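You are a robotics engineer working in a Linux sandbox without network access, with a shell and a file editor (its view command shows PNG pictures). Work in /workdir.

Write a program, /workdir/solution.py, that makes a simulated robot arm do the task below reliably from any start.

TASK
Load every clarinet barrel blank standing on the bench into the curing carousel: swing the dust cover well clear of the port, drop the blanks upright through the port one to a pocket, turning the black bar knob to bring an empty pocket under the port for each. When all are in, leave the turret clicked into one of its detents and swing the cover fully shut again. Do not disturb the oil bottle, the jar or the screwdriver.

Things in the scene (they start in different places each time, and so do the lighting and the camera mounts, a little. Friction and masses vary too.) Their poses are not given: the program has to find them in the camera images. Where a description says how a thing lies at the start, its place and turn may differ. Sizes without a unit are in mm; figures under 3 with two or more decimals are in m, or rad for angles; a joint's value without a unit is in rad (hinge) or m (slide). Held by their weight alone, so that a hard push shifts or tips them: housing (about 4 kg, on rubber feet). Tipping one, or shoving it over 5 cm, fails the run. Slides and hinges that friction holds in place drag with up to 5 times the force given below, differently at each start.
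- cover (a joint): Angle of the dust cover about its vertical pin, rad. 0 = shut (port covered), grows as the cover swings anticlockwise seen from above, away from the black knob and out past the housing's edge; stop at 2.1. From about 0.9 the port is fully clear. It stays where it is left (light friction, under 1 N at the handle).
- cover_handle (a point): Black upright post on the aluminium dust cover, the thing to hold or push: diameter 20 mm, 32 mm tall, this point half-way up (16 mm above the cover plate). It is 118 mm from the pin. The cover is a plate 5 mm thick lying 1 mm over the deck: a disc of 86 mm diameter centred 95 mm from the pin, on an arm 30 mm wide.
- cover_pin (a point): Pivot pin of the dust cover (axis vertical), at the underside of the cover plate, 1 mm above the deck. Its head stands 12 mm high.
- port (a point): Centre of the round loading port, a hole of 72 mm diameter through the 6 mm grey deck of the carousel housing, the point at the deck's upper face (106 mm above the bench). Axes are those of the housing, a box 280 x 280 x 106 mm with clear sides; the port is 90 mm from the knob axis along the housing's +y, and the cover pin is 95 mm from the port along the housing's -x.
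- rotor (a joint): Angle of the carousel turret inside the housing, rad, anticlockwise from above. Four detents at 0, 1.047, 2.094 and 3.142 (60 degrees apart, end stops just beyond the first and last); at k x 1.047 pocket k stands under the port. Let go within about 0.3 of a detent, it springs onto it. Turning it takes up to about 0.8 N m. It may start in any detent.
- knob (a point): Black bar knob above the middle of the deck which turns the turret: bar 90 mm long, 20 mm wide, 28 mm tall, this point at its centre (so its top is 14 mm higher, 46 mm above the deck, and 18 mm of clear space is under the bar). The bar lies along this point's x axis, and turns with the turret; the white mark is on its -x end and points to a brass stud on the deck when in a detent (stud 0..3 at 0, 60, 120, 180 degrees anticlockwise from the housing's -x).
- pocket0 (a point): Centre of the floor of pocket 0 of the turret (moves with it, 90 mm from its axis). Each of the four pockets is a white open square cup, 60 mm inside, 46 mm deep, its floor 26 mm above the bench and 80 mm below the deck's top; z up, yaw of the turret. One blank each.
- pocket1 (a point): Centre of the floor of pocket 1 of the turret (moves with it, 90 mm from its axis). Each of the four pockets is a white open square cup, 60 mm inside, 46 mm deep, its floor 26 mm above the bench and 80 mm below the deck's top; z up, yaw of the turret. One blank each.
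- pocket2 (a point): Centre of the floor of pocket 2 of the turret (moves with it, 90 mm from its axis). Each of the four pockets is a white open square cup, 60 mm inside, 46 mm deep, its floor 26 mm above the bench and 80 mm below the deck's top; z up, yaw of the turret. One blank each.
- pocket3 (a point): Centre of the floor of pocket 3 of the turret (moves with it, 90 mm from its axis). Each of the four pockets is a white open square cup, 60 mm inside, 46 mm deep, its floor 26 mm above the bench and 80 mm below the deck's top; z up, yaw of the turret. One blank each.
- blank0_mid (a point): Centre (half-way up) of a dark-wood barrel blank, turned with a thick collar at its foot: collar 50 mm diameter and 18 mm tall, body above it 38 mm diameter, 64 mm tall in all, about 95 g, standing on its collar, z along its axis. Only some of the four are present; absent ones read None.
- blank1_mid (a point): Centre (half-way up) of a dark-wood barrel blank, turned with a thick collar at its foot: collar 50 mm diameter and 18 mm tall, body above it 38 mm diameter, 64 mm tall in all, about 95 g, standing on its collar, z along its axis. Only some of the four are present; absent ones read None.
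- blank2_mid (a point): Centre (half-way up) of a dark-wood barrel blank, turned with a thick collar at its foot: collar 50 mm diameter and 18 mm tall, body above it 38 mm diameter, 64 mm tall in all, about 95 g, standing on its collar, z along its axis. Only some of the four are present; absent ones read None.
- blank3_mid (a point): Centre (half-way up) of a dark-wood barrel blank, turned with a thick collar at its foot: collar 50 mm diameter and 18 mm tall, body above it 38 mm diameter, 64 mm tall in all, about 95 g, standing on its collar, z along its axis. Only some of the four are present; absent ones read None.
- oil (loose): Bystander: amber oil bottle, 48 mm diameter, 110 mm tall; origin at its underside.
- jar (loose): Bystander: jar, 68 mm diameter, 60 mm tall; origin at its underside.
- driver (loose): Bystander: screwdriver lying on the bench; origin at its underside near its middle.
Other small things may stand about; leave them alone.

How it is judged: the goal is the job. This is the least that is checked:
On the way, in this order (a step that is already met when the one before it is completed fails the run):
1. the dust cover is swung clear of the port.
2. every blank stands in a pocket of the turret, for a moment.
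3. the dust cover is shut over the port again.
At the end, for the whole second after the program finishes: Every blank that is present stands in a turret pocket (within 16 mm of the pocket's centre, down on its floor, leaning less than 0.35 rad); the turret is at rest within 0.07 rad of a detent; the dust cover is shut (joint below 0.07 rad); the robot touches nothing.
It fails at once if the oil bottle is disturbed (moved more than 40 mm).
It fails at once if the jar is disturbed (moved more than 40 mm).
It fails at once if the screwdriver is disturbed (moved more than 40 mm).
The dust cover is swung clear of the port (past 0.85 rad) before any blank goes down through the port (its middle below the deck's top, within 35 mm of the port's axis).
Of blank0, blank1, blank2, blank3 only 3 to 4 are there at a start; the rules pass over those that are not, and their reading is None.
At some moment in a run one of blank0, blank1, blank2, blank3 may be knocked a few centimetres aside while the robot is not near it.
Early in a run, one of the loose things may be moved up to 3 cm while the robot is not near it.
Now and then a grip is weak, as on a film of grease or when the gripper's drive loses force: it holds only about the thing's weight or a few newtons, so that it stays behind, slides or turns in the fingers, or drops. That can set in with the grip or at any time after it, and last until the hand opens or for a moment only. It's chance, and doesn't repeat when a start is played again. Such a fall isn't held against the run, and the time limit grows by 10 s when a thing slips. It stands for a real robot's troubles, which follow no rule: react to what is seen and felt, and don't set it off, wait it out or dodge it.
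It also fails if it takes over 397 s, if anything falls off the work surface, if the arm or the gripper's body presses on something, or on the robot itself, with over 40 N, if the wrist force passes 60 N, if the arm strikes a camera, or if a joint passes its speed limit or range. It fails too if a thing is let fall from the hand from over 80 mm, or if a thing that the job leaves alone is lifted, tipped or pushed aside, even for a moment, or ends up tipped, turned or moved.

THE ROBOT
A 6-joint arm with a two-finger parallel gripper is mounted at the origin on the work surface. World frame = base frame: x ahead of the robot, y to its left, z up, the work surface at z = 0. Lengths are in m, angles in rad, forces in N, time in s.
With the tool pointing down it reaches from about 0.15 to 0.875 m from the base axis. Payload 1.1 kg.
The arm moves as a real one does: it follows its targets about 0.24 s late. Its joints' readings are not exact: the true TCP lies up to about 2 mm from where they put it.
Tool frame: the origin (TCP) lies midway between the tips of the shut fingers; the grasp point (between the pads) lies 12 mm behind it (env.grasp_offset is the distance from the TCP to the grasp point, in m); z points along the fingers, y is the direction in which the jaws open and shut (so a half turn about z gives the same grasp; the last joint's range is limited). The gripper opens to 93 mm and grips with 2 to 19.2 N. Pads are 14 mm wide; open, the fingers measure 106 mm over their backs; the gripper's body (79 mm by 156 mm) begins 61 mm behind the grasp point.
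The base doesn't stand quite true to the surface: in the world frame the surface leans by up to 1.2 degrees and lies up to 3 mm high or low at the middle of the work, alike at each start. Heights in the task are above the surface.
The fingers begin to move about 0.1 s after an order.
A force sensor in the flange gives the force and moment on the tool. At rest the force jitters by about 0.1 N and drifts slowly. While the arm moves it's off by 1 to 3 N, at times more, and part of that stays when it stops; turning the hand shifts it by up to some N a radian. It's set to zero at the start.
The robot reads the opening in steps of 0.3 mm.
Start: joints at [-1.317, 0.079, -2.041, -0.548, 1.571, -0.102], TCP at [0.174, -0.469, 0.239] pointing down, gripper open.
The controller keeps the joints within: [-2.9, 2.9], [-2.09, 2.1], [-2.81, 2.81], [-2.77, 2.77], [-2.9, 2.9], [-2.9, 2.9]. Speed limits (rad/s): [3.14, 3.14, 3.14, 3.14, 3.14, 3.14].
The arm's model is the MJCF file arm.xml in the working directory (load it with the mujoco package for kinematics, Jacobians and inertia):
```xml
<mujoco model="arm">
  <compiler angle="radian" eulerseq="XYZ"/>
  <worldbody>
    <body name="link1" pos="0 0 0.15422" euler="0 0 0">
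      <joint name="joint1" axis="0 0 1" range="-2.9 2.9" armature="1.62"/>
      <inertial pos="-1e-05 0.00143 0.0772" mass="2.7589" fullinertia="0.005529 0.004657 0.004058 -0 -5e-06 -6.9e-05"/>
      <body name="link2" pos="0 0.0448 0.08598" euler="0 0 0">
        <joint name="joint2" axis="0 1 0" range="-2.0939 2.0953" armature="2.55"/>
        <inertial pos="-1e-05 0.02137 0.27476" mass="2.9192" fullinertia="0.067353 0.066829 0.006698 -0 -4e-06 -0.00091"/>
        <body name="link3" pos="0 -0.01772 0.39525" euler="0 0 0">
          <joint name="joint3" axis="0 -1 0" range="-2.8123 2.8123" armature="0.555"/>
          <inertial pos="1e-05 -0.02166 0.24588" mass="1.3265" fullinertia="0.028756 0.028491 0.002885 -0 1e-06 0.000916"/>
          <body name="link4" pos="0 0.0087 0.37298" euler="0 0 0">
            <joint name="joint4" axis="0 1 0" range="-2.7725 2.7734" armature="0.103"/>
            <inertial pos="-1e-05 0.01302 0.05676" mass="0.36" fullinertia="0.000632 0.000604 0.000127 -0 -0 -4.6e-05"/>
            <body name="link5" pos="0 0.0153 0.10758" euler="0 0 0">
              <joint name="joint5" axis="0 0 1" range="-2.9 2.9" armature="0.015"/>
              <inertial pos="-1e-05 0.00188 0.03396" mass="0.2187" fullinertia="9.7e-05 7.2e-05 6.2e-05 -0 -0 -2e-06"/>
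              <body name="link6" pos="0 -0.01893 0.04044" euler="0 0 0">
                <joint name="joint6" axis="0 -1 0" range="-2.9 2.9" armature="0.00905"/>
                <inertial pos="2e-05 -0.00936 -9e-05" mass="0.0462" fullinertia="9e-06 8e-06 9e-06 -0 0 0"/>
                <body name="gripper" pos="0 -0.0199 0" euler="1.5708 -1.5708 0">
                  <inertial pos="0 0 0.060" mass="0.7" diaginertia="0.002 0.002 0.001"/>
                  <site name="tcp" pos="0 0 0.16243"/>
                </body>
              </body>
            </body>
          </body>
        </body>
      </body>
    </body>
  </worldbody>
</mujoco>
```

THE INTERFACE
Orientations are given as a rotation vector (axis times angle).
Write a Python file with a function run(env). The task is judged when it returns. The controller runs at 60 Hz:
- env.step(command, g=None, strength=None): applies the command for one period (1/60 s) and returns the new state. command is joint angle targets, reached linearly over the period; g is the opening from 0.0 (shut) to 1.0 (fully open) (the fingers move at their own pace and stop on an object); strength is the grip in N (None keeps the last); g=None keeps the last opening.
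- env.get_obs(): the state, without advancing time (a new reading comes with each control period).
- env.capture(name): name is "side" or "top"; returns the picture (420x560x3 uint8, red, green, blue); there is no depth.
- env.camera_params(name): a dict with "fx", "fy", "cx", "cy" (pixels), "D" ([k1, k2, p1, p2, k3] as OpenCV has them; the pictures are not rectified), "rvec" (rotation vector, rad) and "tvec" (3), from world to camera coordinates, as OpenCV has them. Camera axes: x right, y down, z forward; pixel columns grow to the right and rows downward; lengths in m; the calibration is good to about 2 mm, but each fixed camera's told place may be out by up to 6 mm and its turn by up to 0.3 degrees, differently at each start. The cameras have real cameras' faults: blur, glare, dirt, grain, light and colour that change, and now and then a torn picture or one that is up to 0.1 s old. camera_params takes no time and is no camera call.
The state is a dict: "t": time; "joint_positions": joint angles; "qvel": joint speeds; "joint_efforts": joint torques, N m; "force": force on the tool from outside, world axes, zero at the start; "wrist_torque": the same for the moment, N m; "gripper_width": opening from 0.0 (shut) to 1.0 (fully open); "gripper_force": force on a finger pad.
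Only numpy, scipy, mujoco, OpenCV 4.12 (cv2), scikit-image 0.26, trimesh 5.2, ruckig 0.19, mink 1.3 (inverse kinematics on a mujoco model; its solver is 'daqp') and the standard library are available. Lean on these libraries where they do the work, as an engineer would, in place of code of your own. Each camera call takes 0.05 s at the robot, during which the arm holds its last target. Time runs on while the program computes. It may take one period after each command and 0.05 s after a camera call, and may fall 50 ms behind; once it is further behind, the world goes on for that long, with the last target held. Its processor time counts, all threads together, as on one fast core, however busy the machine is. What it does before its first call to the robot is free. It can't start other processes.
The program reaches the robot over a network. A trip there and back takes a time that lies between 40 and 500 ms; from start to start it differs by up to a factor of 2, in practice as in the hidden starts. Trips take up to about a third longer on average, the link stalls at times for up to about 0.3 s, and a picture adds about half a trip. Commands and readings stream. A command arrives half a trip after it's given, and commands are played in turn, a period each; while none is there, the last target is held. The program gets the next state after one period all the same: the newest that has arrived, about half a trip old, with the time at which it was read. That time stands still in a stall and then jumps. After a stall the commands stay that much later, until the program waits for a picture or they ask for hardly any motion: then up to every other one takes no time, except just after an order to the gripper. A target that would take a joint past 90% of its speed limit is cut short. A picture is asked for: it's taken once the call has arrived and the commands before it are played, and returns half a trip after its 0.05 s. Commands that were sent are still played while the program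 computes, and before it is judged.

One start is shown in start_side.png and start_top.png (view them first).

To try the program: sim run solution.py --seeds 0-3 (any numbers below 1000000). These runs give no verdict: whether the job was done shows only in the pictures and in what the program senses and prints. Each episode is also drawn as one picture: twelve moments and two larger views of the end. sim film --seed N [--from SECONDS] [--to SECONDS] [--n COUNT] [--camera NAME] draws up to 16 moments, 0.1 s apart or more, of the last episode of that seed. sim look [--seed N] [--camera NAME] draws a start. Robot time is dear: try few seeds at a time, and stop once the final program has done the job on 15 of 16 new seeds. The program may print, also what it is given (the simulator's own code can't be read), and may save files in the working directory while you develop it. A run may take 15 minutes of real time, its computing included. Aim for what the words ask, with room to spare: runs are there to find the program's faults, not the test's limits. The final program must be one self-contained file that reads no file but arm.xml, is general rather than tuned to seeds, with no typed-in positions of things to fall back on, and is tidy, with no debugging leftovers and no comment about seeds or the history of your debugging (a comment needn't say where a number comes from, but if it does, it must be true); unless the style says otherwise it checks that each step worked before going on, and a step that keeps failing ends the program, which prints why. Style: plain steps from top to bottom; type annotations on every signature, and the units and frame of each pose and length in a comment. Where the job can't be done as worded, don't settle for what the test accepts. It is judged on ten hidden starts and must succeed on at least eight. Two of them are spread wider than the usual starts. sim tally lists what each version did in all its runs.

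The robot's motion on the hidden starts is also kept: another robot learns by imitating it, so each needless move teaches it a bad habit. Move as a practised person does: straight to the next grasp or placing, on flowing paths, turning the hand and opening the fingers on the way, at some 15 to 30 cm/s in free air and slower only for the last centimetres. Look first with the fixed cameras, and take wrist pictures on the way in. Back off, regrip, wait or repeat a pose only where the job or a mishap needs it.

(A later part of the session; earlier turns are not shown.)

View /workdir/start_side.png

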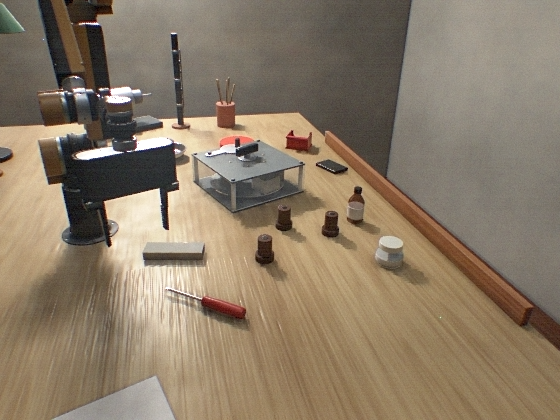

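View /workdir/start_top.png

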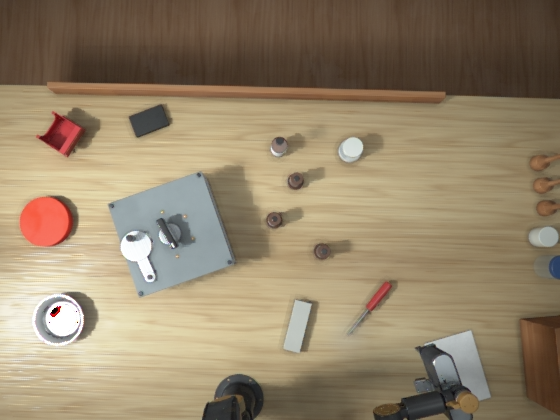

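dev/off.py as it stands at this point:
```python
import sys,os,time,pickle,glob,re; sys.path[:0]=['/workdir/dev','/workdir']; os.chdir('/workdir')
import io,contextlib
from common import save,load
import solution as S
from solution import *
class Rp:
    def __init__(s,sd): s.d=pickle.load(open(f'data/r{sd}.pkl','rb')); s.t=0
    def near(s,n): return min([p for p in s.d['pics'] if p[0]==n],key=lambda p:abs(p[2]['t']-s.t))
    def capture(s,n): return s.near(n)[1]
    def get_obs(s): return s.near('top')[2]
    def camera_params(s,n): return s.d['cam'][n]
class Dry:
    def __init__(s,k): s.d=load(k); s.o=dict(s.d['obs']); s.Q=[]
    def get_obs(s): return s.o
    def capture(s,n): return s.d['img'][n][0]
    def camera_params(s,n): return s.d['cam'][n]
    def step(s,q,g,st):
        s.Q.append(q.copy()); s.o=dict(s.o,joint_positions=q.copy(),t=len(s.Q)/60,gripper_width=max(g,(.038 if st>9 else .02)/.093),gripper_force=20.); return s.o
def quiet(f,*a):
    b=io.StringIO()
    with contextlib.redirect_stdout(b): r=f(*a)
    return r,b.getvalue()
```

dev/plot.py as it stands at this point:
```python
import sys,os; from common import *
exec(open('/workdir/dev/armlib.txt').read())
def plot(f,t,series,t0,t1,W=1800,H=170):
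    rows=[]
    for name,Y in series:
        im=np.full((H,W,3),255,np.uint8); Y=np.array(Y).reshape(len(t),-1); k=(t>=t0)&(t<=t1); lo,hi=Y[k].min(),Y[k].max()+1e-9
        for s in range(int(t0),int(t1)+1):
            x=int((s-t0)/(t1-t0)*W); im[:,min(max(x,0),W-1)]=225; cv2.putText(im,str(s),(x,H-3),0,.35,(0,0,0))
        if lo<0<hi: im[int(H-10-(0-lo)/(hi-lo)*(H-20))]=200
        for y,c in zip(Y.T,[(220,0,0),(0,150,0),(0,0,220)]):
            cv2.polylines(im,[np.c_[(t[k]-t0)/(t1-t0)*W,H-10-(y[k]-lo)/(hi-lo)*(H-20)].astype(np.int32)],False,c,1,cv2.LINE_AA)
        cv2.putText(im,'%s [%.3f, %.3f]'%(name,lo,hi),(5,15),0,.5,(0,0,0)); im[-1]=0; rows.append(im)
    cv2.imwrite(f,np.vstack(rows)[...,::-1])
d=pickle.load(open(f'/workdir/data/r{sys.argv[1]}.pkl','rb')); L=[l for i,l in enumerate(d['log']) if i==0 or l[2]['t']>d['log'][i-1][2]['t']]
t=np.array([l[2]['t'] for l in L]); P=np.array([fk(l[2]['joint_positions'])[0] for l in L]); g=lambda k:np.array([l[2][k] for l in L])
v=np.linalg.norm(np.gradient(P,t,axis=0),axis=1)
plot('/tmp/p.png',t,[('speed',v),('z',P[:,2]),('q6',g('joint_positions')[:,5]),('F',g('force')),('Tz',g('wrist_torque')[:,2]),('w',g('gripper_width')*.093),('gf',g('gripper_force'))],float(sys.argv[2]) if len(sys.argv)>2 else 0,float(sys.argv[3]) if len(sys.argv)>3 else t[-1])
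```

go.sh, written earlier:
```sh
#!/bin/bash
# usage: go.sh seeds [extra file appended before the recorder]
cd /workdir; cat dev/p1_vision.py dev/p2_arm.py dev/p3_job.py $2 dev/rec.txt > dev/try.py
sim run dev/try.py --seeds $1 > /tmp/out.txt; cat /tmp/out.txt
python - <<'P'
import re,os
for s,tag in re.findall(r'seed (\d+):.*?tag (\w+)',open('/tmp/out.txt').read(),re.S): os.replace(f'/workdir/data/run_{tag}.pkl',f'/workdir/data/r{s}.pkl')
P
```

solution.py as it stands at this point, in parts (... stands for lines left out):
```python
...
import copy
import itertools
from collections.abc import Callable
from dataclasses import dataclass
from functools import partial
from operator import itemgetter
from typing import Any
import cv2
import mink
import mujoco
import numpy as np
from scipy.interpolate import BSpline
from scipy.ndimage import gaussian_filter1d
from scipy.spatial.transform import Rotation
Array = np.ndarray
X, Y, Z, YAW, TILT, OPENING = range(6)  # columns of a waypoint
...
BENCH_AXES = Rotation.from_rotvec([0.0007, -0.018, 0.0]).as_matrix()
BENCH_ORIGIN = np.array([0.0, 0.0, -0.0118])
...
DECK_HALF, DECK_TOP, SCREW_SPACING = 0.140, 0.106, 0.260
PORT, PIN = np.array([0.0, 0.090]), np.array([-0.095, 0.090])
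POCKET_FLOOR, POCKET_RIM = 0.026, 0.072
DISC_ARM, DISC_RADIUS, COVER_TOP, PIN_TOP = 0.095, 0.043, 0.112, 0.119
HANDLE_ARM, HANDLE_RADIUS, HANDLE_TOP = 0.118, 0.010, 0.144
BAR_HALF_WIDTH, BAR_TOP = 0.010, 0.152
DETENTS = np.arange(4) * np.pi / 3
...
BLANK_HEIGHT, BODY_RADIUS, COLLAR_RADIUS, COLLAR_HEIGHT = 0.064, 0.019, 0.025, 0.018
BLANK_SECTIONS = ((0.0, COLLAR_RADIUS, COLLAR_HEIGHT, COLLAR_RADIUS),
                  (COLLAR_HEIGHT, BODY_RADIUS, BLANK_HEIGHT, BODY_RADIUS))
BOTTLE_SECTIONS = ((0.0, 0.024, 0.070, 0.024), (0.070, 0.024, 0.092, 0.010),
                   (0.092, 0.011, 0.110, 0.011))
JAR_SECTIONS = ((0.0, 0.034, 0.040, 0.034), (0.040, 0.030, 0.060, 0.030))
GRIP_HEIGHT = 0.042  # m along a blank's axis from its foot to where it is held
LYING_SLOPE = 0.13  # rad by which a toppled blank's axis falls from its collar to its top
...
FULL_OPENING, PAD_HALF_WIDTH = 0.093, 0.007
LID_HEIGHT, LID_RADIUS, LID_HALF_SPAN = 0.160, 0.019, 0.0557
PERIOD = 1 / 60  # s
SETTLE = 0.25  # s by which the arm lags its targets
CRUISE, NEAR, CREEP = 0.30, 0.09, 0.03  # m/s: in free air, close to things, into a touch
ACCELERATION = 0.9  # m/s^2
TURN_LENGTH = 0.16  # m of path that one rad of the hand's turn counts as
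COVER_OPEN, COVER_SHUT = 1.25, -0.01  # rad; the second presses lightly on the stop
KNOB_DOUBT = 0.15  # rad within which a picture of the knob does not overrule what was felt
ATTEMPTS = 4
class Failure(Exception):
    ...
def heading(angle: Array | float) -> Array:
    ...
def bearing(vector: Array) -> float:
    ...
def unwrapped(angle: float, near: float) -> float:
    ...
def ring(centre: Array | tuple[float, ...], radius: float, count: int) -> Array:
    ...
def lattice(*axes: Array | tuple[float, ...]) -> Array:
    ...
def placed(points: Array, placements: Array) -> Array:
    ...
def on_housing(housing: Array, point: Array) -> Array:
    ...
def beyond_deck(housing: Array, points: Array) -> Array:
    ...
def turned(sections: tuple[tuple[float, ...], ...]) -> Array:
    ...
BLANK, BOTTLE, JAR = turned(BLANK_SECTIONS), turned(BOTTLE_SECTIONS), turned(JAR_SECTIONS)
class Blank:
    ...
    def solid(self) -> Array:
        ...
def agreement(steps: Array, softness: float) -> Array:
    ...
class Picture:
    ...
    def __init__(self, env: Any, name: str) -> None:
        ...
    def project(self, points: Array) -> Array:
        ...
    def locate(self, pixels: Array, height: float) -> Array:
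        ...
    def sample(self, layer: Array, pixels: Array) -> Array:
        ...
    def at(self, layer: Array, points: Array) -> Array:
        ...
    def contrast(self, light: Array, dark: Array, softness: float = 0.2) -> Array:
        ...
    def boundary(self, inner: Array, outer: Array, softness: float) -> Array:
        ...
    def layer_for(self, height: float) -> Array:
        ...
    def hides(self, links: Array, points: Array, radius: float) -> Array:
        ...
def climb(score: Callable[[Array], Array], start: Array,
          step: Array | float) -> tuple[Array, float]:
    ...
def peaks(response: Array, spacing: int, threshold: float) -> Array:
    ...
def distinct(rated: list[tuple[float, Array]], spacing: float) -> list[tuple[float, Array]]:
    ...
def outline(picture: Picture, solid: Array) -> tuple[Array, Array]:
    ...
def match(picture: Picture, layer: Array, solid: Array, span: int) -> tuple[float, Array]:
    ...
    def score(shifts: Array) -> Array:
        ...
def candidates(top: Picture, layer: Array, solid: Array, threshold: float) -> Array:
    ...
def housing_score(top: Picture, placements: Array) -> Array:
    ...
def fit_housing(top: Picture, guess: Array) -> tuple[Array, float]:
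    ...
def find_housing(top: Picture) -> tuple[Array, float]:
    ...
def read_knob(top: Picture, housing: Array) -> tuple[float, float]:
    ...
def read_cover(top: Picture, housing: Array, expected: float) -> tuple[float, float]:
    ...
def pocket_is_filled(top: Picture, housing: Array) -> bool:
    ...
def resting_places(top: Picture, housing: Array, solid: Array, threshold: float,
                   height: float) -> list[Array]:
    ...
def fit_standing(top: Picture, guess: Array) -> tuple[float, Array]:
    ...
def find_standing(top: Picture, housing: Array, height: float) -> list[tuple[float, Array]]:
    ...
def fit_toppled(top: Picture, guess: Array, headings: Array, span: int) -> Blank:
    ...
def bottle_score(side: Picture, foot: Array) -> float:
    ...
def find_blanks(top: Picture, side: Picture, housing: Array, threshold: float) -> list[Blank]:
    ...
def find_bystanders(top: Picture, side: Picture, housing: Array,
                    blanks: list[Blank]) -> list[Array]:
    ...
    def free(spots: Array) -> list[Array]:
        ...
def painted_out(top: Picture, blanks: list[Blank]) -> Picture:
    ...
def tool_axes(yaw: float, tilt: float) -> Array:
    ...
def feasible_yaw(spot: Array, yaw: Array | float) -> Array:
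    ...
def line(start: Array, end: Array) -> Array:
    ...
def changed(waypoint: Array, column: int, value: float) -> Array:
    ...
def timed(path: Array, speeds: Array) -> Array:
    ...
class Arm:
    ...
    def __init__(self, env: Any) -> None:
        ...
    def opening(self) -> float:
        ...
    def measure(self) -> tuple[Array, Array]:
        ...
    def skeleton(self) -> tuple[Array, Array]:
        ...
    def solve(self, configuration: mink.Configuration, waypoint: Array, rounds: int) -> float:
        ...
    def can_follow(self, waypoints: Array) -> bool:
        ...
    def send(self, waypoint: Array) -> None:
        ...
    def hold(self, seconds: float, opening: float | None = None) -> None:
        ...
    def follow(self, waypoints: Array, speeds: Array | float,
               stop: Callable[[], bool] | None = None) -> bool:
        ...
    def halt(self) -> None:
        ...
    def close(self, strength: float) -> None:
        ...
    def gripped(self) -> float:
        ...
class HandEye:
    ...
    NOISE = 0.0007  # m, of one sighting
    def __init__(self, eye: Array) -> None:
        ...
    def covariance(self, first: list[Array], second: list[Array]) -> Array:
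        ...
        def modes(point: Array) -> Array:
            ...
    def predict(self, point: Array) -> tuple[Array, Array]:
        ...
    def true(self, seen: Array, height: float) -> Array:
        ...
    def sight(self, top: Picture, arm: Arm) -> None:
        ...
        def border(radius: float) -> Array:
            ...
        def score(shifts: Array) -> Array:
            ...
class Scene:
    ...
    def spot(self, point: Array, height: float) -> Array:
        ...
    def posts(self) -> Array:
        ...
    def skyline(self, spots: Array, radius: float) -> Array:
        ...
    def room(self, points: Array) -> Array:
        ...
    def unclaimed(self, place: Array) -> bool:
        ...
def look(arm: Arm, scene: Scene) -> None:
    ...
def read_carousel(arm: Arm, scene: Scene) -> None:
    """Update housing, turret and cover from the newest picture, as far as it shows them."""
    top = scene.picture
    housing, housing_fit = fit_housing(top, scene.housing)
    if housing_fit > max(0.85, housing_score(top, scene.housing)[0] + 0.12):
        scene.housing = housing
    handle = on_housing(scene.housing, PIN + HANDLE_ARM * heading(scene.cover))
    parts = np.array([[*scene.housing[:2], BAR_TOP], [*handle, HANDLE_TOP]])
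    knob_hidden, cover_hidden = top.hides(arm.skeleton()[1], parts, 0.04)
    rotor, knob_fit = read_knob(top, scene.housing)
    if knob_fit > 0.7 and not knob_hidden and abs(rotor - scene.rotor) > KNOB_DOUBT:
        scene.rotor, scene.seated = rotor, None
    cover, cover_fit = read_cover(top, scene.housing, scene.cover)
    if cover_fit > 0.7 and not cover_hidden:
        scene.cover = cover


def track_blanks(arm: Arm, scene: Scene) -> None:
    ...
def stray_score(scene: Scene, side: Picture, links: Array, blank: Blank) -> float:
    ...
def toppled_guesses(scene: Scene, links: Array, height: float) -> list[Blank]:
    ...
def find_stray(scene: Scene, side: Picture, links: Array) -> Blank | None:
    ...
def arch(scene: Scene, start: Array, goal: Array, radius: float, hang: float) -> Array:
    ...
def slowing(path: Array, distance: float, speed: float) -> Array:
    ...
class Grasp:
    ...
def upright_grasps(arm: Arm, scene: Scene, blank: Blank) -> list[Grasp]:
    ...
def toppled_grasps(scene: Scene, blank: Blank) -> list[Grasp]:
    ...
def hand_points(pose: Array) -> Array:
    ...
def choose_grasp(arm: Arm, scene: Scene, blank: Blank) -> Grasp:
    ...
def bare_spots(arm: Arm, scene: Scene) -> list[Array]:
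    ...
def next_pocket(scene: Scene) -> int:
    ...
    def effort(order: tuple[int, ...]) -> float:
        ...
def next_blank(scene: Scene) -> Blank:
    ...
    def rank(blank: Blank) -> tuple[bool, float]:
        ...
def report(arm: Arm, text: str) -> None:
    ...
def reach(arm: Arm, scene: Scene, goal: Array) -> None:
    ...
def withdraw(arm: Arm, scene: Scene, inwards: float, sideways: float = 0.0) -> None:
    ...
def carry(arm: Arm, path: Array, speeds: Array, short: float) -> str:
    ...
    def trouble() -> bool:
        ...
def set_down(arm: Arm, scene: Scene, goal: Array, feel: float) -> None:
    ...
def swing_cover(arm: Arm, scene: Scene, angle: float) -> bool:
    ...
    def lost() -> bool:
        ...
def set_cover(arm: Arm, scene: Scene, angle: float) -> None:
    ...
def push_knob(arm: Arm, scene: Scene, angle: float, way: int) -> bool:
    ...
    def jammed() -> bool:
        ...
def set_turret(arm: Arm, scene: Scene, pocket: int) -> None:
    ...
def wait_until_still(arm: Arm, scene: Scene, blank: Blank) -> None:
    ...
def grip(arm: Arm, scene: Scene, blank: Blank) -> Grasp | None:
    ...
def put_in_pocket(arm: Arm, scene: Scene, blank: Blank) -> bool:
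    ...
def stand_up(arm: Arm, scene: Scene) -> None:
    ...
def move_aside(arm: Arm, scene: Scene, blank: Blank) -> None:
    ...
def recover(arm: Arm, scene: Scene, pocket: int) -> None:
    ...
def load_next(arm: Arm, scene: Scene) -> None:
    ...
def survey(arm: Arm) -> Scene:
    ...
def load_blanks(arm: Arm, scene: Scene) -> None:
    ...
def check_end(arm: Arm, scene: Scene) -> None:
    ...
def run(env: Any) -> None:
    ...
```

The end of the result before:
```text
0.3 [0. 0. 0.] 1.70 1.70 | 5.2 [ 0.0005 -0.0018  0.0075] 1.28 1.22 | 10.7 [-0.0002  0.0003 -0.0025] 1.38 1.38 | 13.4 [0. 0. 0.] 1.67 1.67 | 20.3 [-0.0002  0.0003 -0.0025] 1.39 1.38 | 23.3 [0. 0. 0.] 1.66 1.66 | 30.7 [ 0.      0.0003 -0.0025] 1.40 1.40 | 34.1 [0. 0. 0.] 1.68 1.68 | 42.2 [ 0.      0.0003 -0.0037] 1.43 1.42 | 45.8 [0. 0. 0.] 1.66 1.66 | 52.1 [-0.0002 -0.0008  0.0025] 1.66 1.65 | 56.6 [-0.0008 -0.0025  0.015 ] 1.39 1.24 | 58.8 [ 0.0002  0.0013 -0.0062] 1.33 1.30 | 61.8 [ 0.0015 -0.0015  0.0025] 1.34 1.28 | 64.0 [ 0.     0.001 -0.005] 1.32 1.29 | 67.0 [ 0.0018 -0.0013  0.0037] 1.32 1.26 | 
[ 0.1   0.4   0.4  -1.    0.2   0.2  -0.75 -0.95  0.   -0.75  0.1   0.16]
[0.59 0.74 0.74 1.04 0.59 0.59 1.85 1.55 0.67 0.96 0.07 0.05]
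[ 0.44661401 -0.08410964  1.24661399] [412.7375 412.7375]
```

```bash
cd /workdir && python - <<'P'
s=open('solution.py').read()
a="housing_score(top, scene.housing)[0] + 0.12)"
assert s.count(a)==1
open('solution.py','w').write(s.replace(a,"housing_score(top, scene.housing)[0] + 0.35)"))
P
sed -i 's/^SALT, LO, HI.*/SALT, LO, HI = 2, 0.55, 2.6/' dev/drop.txt; dev/go.sh 16-18 dev/drop.txt
```

```text
seed 16: ran (117.52 s, 6.43 s of it while the program computed)
  peaks (forces smoothed over 0.04 s; joint_speed as a share of its limit): {'wrist_N': 42.18, 'joint_speed': 0.53}
  printed:
      0.0 s  4 blanks; turret at 2.96, cover at 0.25 rad
      5.4 s  the cover's handle was not held
     12.4 s  cover swung to 1.25 rad
      ** INJECT at 0.95
     21.8 s  the blank slipped out of the fingers
     23.7 s  the blank lies at [ 0.494 -0.085  0.   ]
     29.5 s  the blank was not between the fingers
     32.0 s  the blank lies at [ 0.51 -0.14  0.  ]
     44.6 s  the blank stands at [ 0.369 -0.125  0.   ]
     50.0 s  the blank slipped out of the fingers
     51.9 s  the blank stands at [ 0.368 -0.125  0.   ]
      ** INJECT at 1.25
     57.6 s  the blank slipped out of the fingers
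     59.6 s  the blank lies at [ 0.43  -0.102  0.   ]
     72.2 s  the blank stands at [ 0.37  -0.125  0.   ]
     76.7 s  the blank slipped out of the fingers
     78.6 s  the blank stands at [ 0.369 -0.125  0.   ]
     85.5 s  the blank caught on the way in: setting it down again
     91.8 s  the blank stands at [ 0.368 -0.127  0.   ]
     96.4 s  the knob got away from the fingers
    109.4 s  the blank caught on the way in: setting it down again
    115.4 s  the blank stands at [ 0.366 -0.129  0.   ]
    115.4 s  stopped: a blank keeps failing to go into its pocket
    tag 66a99a16
seed 17: ran (86.36 s, 2.92 s of it while the program computed)
  peaks (forces smoothed over 0.04 s; joint_speed as a share of its limit): {'wrist_N': 38.37, 'joint_speed': 0.63}
  printed:
      0.0 s  3 blanks; turret at 2.08, cover at 0.18 rad
      7.0 s  cover swung to 1.25 rad
      ** INJECT at 0.75
     14.5 s  the blank slipped out of the fingers
     16.4 s  the blank stands at [ 0.546 -0.114  0.   ]
     23.5 s  pocket 2 loaded
     35.7 s  pocket 1 loaded
     43.5 s  the blank was not between the fingers
     49.1 s  the blank stands at [ 0.41  -0.261  0.   ]
      ** INJECT at 1.65
     54.4 s  the blank slipped out of the fingers
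     56.3 s  the blank lies at [ 0.528 -0.13   0.   ]
     71.3 s  the blank stands at [0.34  0.315 0.   ]
     77.9 s  pocket 0 loaded
     82.3 s  cover swung to -0.01 rad
     84.5 s  cover at 0.005 rad, turret in detent 0, 0 blanks left on the bench
     84.5 s  done
    tag f1f669b3
seed 18: ran (86.7 s, 1.27 s of it while the program computed)
  peaks (forces smoothed over 0.04 s; joint_speed as a share of its limit): {'wrist_N': 9.21, 'joint_speed': 0.63}
  printed:
      0.0 s  4 blanks; turret at 2.02, cover at 0.09 rad
      7.5 s  cover swung to 1.25 rad
      ** INJECT at 2.57
     17.2 s  the blank slipped out of the fingers
     19.4 s  the blank has fallen into pocket 2
     31.6 s  pocket 3 loaded
     45.8 s  pocket 1 loaded
      ** INJECT at 1.38
     56.1 s  the blank slipped out of the fingers
     58.2 s  the blank lies at [ 0.344 -0.18   0.   ]
     71.0 s  the blank stands at [ 0.492 -0.286  0.   ]
     78.0 s  pocket 0 loaded
     82.5 s  cover swung to -0.01 rad
     84.8 s  cover at 0.025 rad, turret in detent 0, 0 blanks left on the bench
     84.8 s  done
    tag d7ca77c4
seed 16 drawn, picture: /workdir/pics/film_100_16.png
seed 17 drawn, picture: /workdir/pics/film_100_17.png
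seed 18 drawn, picture: /workdir/pics/film_100_18.png
3 run
```

View /workdir/pics/film_100_16.png

```bash
cd /workdir/dev && cat > t_he.py <<'P'
from off import *
sd=int(sys.argv[1]); e=Rp(sd); arm=Arm(e); sc,o=quiet(survey,arm); print(sc.housing,[b.place.round(3) for b in sc.blanks]); he=sc.hand_eye
print('start',len(he.points),np.round(he.errors,4))
for p in e.d['pics'][2:]:
    if p[0]!='top': continue
    e.t=p[2]['t']; n=len(he.points); look(arm,sc); tcp,_=arm.measure()
    print('%.1f'%e.t,tcp.round(3),(he.errors[-1]*1000).round(1) if len(he.points)>n else '-','port',(he.predict(np.r_[on_housing(sc.housing,PORT),.07])[0]*1000).round(1),'w %.4f'%arm.opening)
P
python t_he.py 16; python plot.py 16 0 60; cp /tmp/p.png /tmp/p1.png; python plot.py 16 60 116
```

View /tmp/p1.png

View /tmp/p.png

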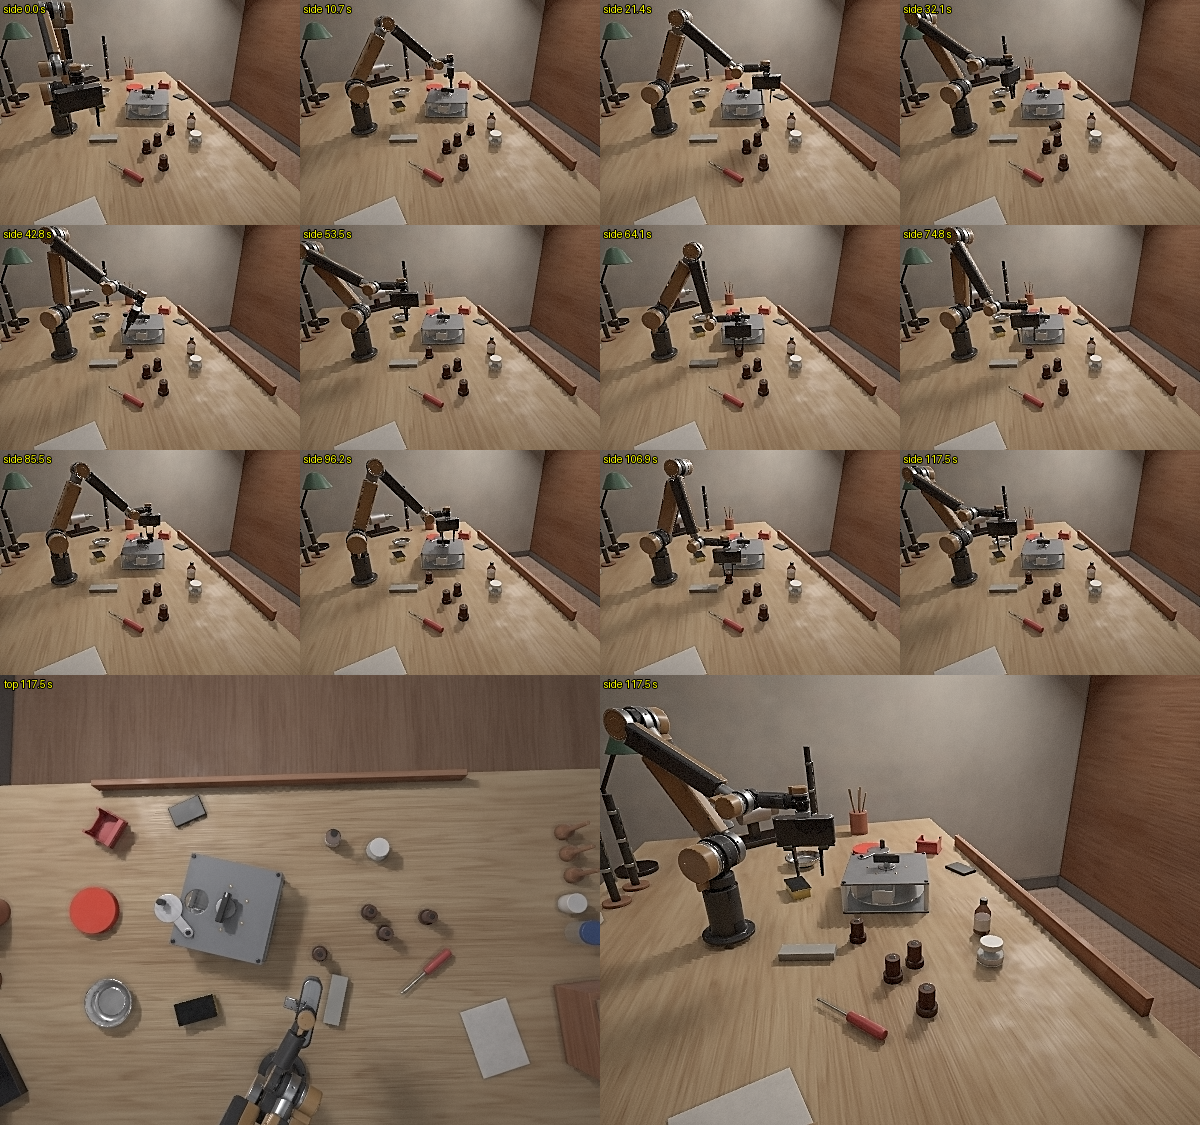

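```text
[ 0.54296492  0.13558775 -0.2925027 ] [array([ 0.595, -0.204,  0.   ]), array([ 0.493, -0.289,  0.   ]), array([ 0.426, -0.337,  0.   ]), array([ 0.473, -0.47 ,  0.   ])]
start 1 [[-0.0046 -0.0045]]
5.3 [0.599 0.247 0.122] [ 0.3 -3.8] port [-0.4 -4.2] w 0.0098
8.2 [0.323 0.133 0.2  ] [-1.  -3.3] port [-0.3 -4.3] w 0.0360
10.9 [0.596 0.269 0.123] [-0.8 -4.8] port [-0.7 -4.7] w 0.0196
16.5 [0.546 0.144 0.134] [-1.6 -5.2] port [-0.9 -4.9] w 0.0720
20.0 [ 0.597 -0.198  0.043] [-2.9 -6.1] port [-1. -5.] w 0.0461
23.7 [0.401 0.073 0.224] [-1.2 -4.2] port [-1. -5.] w 0.0006
25.4 [0.401 0.073 0.224] [-1.3 -4. ] port [-1. -5.] w 0.0006
25.8 [0.401 0.073 0.224] [-1.2 -4.2] port [-1. -5.] w 0.0006
26.2 [0.401 0.073 0.224] [-1.3 -4.1] port [-1. -5.] w 0.0006
26.6 [0.401 0.073 0.224] [-1.3 -4.1] port [-1. -5.] w 0.0006
29.3 [ 0.477 -0.103  0.013] - port [-1. -5.] w 0.0439
32.0 [ 0.301 -0.065  0.2  ] [-2.3 -3.6] port [-1. -5.] w 0.0139
33.8 [ 0.301 -0.065  0.2  ] [-2.5 -3.4] port [-1. -5.] w 0.0139
36.4 [ 0.512 -0.134  0.013] - port [-1. -5.] w 0.0508
44.6 [ 0.257 -0.082  0.2  ] [-2.9 -3.8] port [-1.1 -5. ] w 0.0701
46.4 [ 0.257 -0.082  0.2  ] [-3.  -3.6] port [-1.1 -5. ] w 0.0701
48.9 [ 0.372 -0.12   0.043] [-3.1 -5.4] port [-1.1 -5.1] w 0.0376
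51.9 [ 0.269 -0.022  0.2  ] [-1.7 -3.9] port [-1.1 -5.1] w 0.0006
53.5 [ 0.269 -0.022  0.2  ] [-2.3 -3.8] port [-1.1 -5.1] w 0.0006
55.6 [ 0.371 -0.12   0.043] [-3.2 -5.3] port [-1.2 -5.2] w 0.0413
59.6 [0.393 0.148 0.24 ] [-0.8 -3.7] port [-1.2 -5.2] w 0.0006
61.3 [0.393 0.148 0.24 ] [-1.3 -3.7] port [-1.2 -5.2] w 0.0006
63.9 [ 0.433 -0.098  0.013] - port [-1.2 -5.2] w 0.0439
72.2 [ 0.257 -0.082  0.2  ] [-2.8 -3.9] port [-1.2 -5.2] w 0.0701
73.2 [ 0.257 -0.082  0.2  ] [-2.9 -3.7] port [-1.2 -5.2] w 0.0701
75.6 [ 0.373 -0.12   0.043] [-3.  -5.4] port [-1.2 -5.2] w 0.0508
78.6 [ 0.269 -0.027  0.2  ] [-1.7 -3.8] port [-1.2 -5.2] w 0.0006
80.2 [ 0.269 -0.027  0.2  ] [-2.3 -3.8] port [-1.2 -5.2] w 0.0006
82.4 [ 0.372 -0.12   0.043] [-2.8 -5.1] port [-1.2 -5.2] w 0.0439
91.8 [ 0.257 -0.082  0.2  ] [-2.5 -4.2] port [-1.2 -5.2] w 0.0596
96.4 [0.544 0.141 0.132] [-0.8 -4.7] port [-1.1 -5.2] w 0.0720
99.2 [0.262 0.068 0.2  ] [-0.9 -3.5] port [-1.1 -5.3] w 0.0798
102.8 [0.546 0.143 0.133] [-1.8 -5.2] port [-1.2 -5.3] w 0.0720
106.2 [ 0.371 -0.121  0.043] [-2.8 -5.2] port [-1.2 -5.3] w 0.0555
115.4 [ 0.257 -0.084  0.2  ] [-2.5 -4.1] port [-1.2 -5.3] w 0.0596
```

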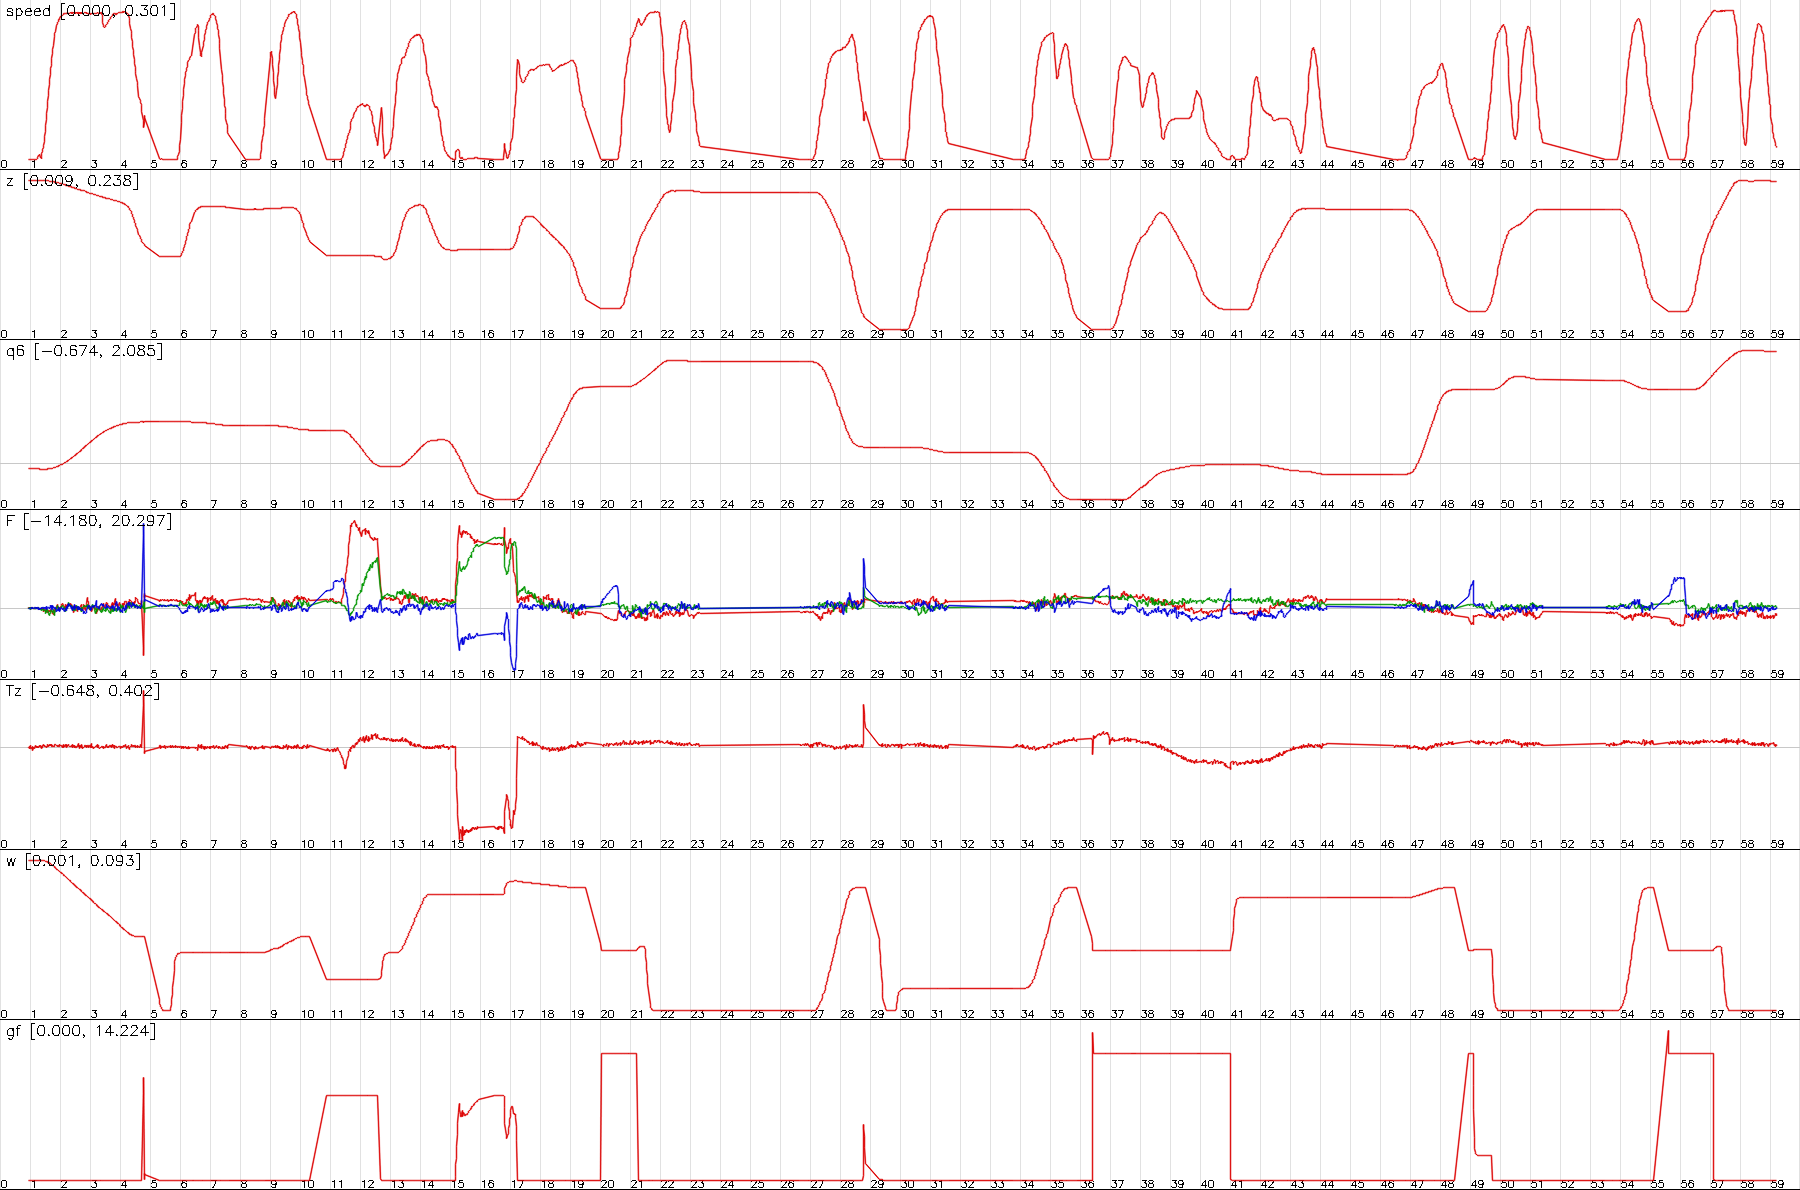

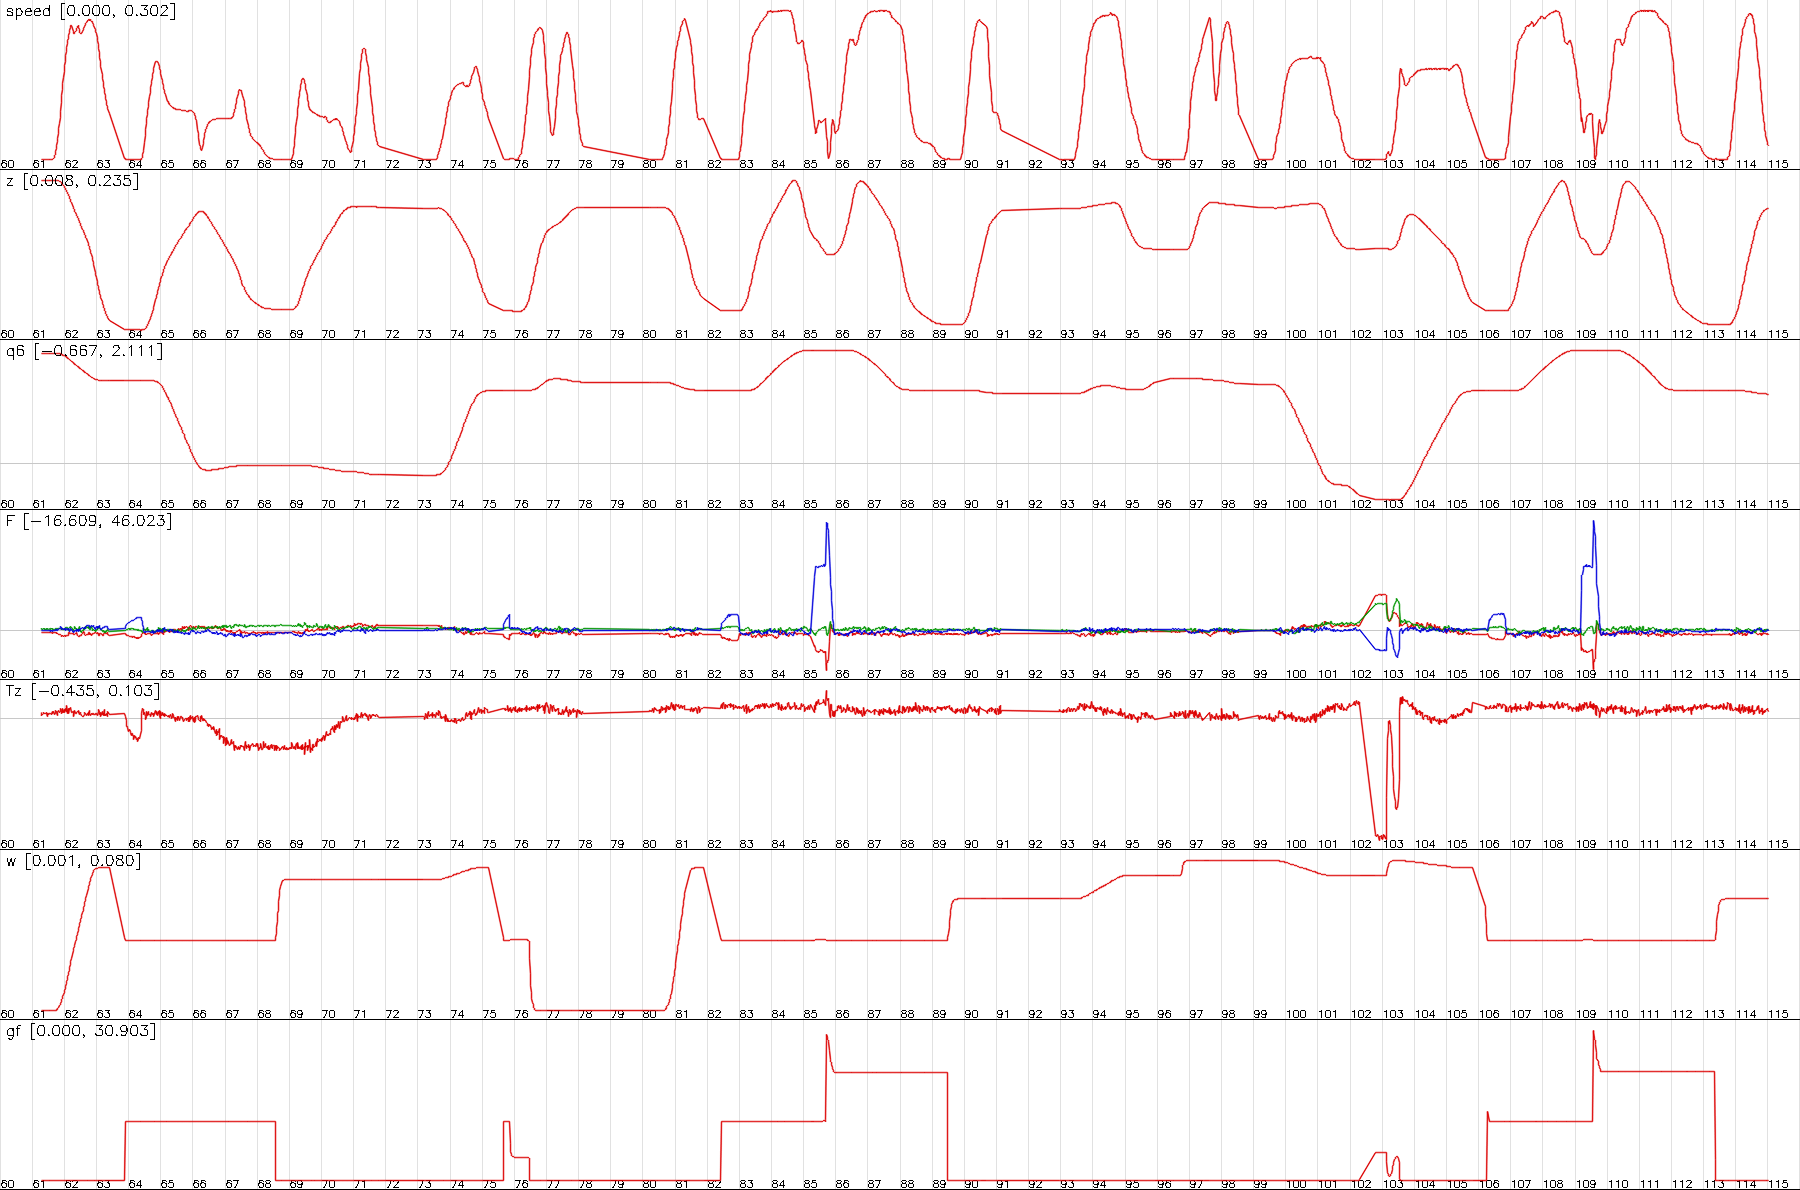

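```bash
cd /workdir/dev && cat > t_h2.py <<'P'
from off import *
sd=int(sys.argv[1]); e=Rp(sd); top=Picture(e,'top'); H,s=find_housing(top); print(H,s); ims=[]
for t in map(float,sys.argv[2:]):
    e.t=t; p=Picture(e,'top'); h,s=find_housing(p); print(t,(h-H).round(4),s,housing_score(p,H),fit_housing(p,H))
    g=lattice(np.linspace(.18,-.18,600),np.linspace(.18,-.18,600),(DECK_TOP,)); P=placed(g,H)[0].reshape(600,600,3)
    x=np.exp(p.at(p.colour,P))-12; x=np.clip(x/np.percentile(x,99)*250,0,255).astype(np.uint8)
    def px(q): return tuple(int(v) for v in((.18-q[1])/.36*599,(.18-q[0])/.36*599))
    cv2.rectangle(x,px((.14,.14)),px((-.14,-.14)),(255,0,0))
    for q in [*lattice((-.13,.13),(-.13,.13)),PIN]: cv2.circle(x,px(q),8,(255,0,0))
    cv2.circle(x,px(PORT),60,(255,0,0)); ims.append(x)
save('/tmp/z.png',ims,3)
P
python t_h2.py 16 0 8.2 20
```

View /tmp/z.png

```text
[ 0.54296492  0.13558775 -0.2925027 ] 1.5529515743255615
0.0 [0. 0. 0.] 1.5529515743255615 [1.5529516] (array([ 0.54296492,  0.13558775, -0.2925027 ]), 1.5529515743255615)
8.2 [0.0011 0.0291 0.0004] 1.5845030546188354 [0.3092214] (array([ 0.53771492,  0.14883775, -0.2750027 ]), 0.7633336186408997)
20.0 [-0.0327  0.0115  0.0481] 1.5887901782989502 [0.41314584] (array([ 0.54996492,  0.13808775, -0.2687527 ]), 0.5204266309738159)
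```

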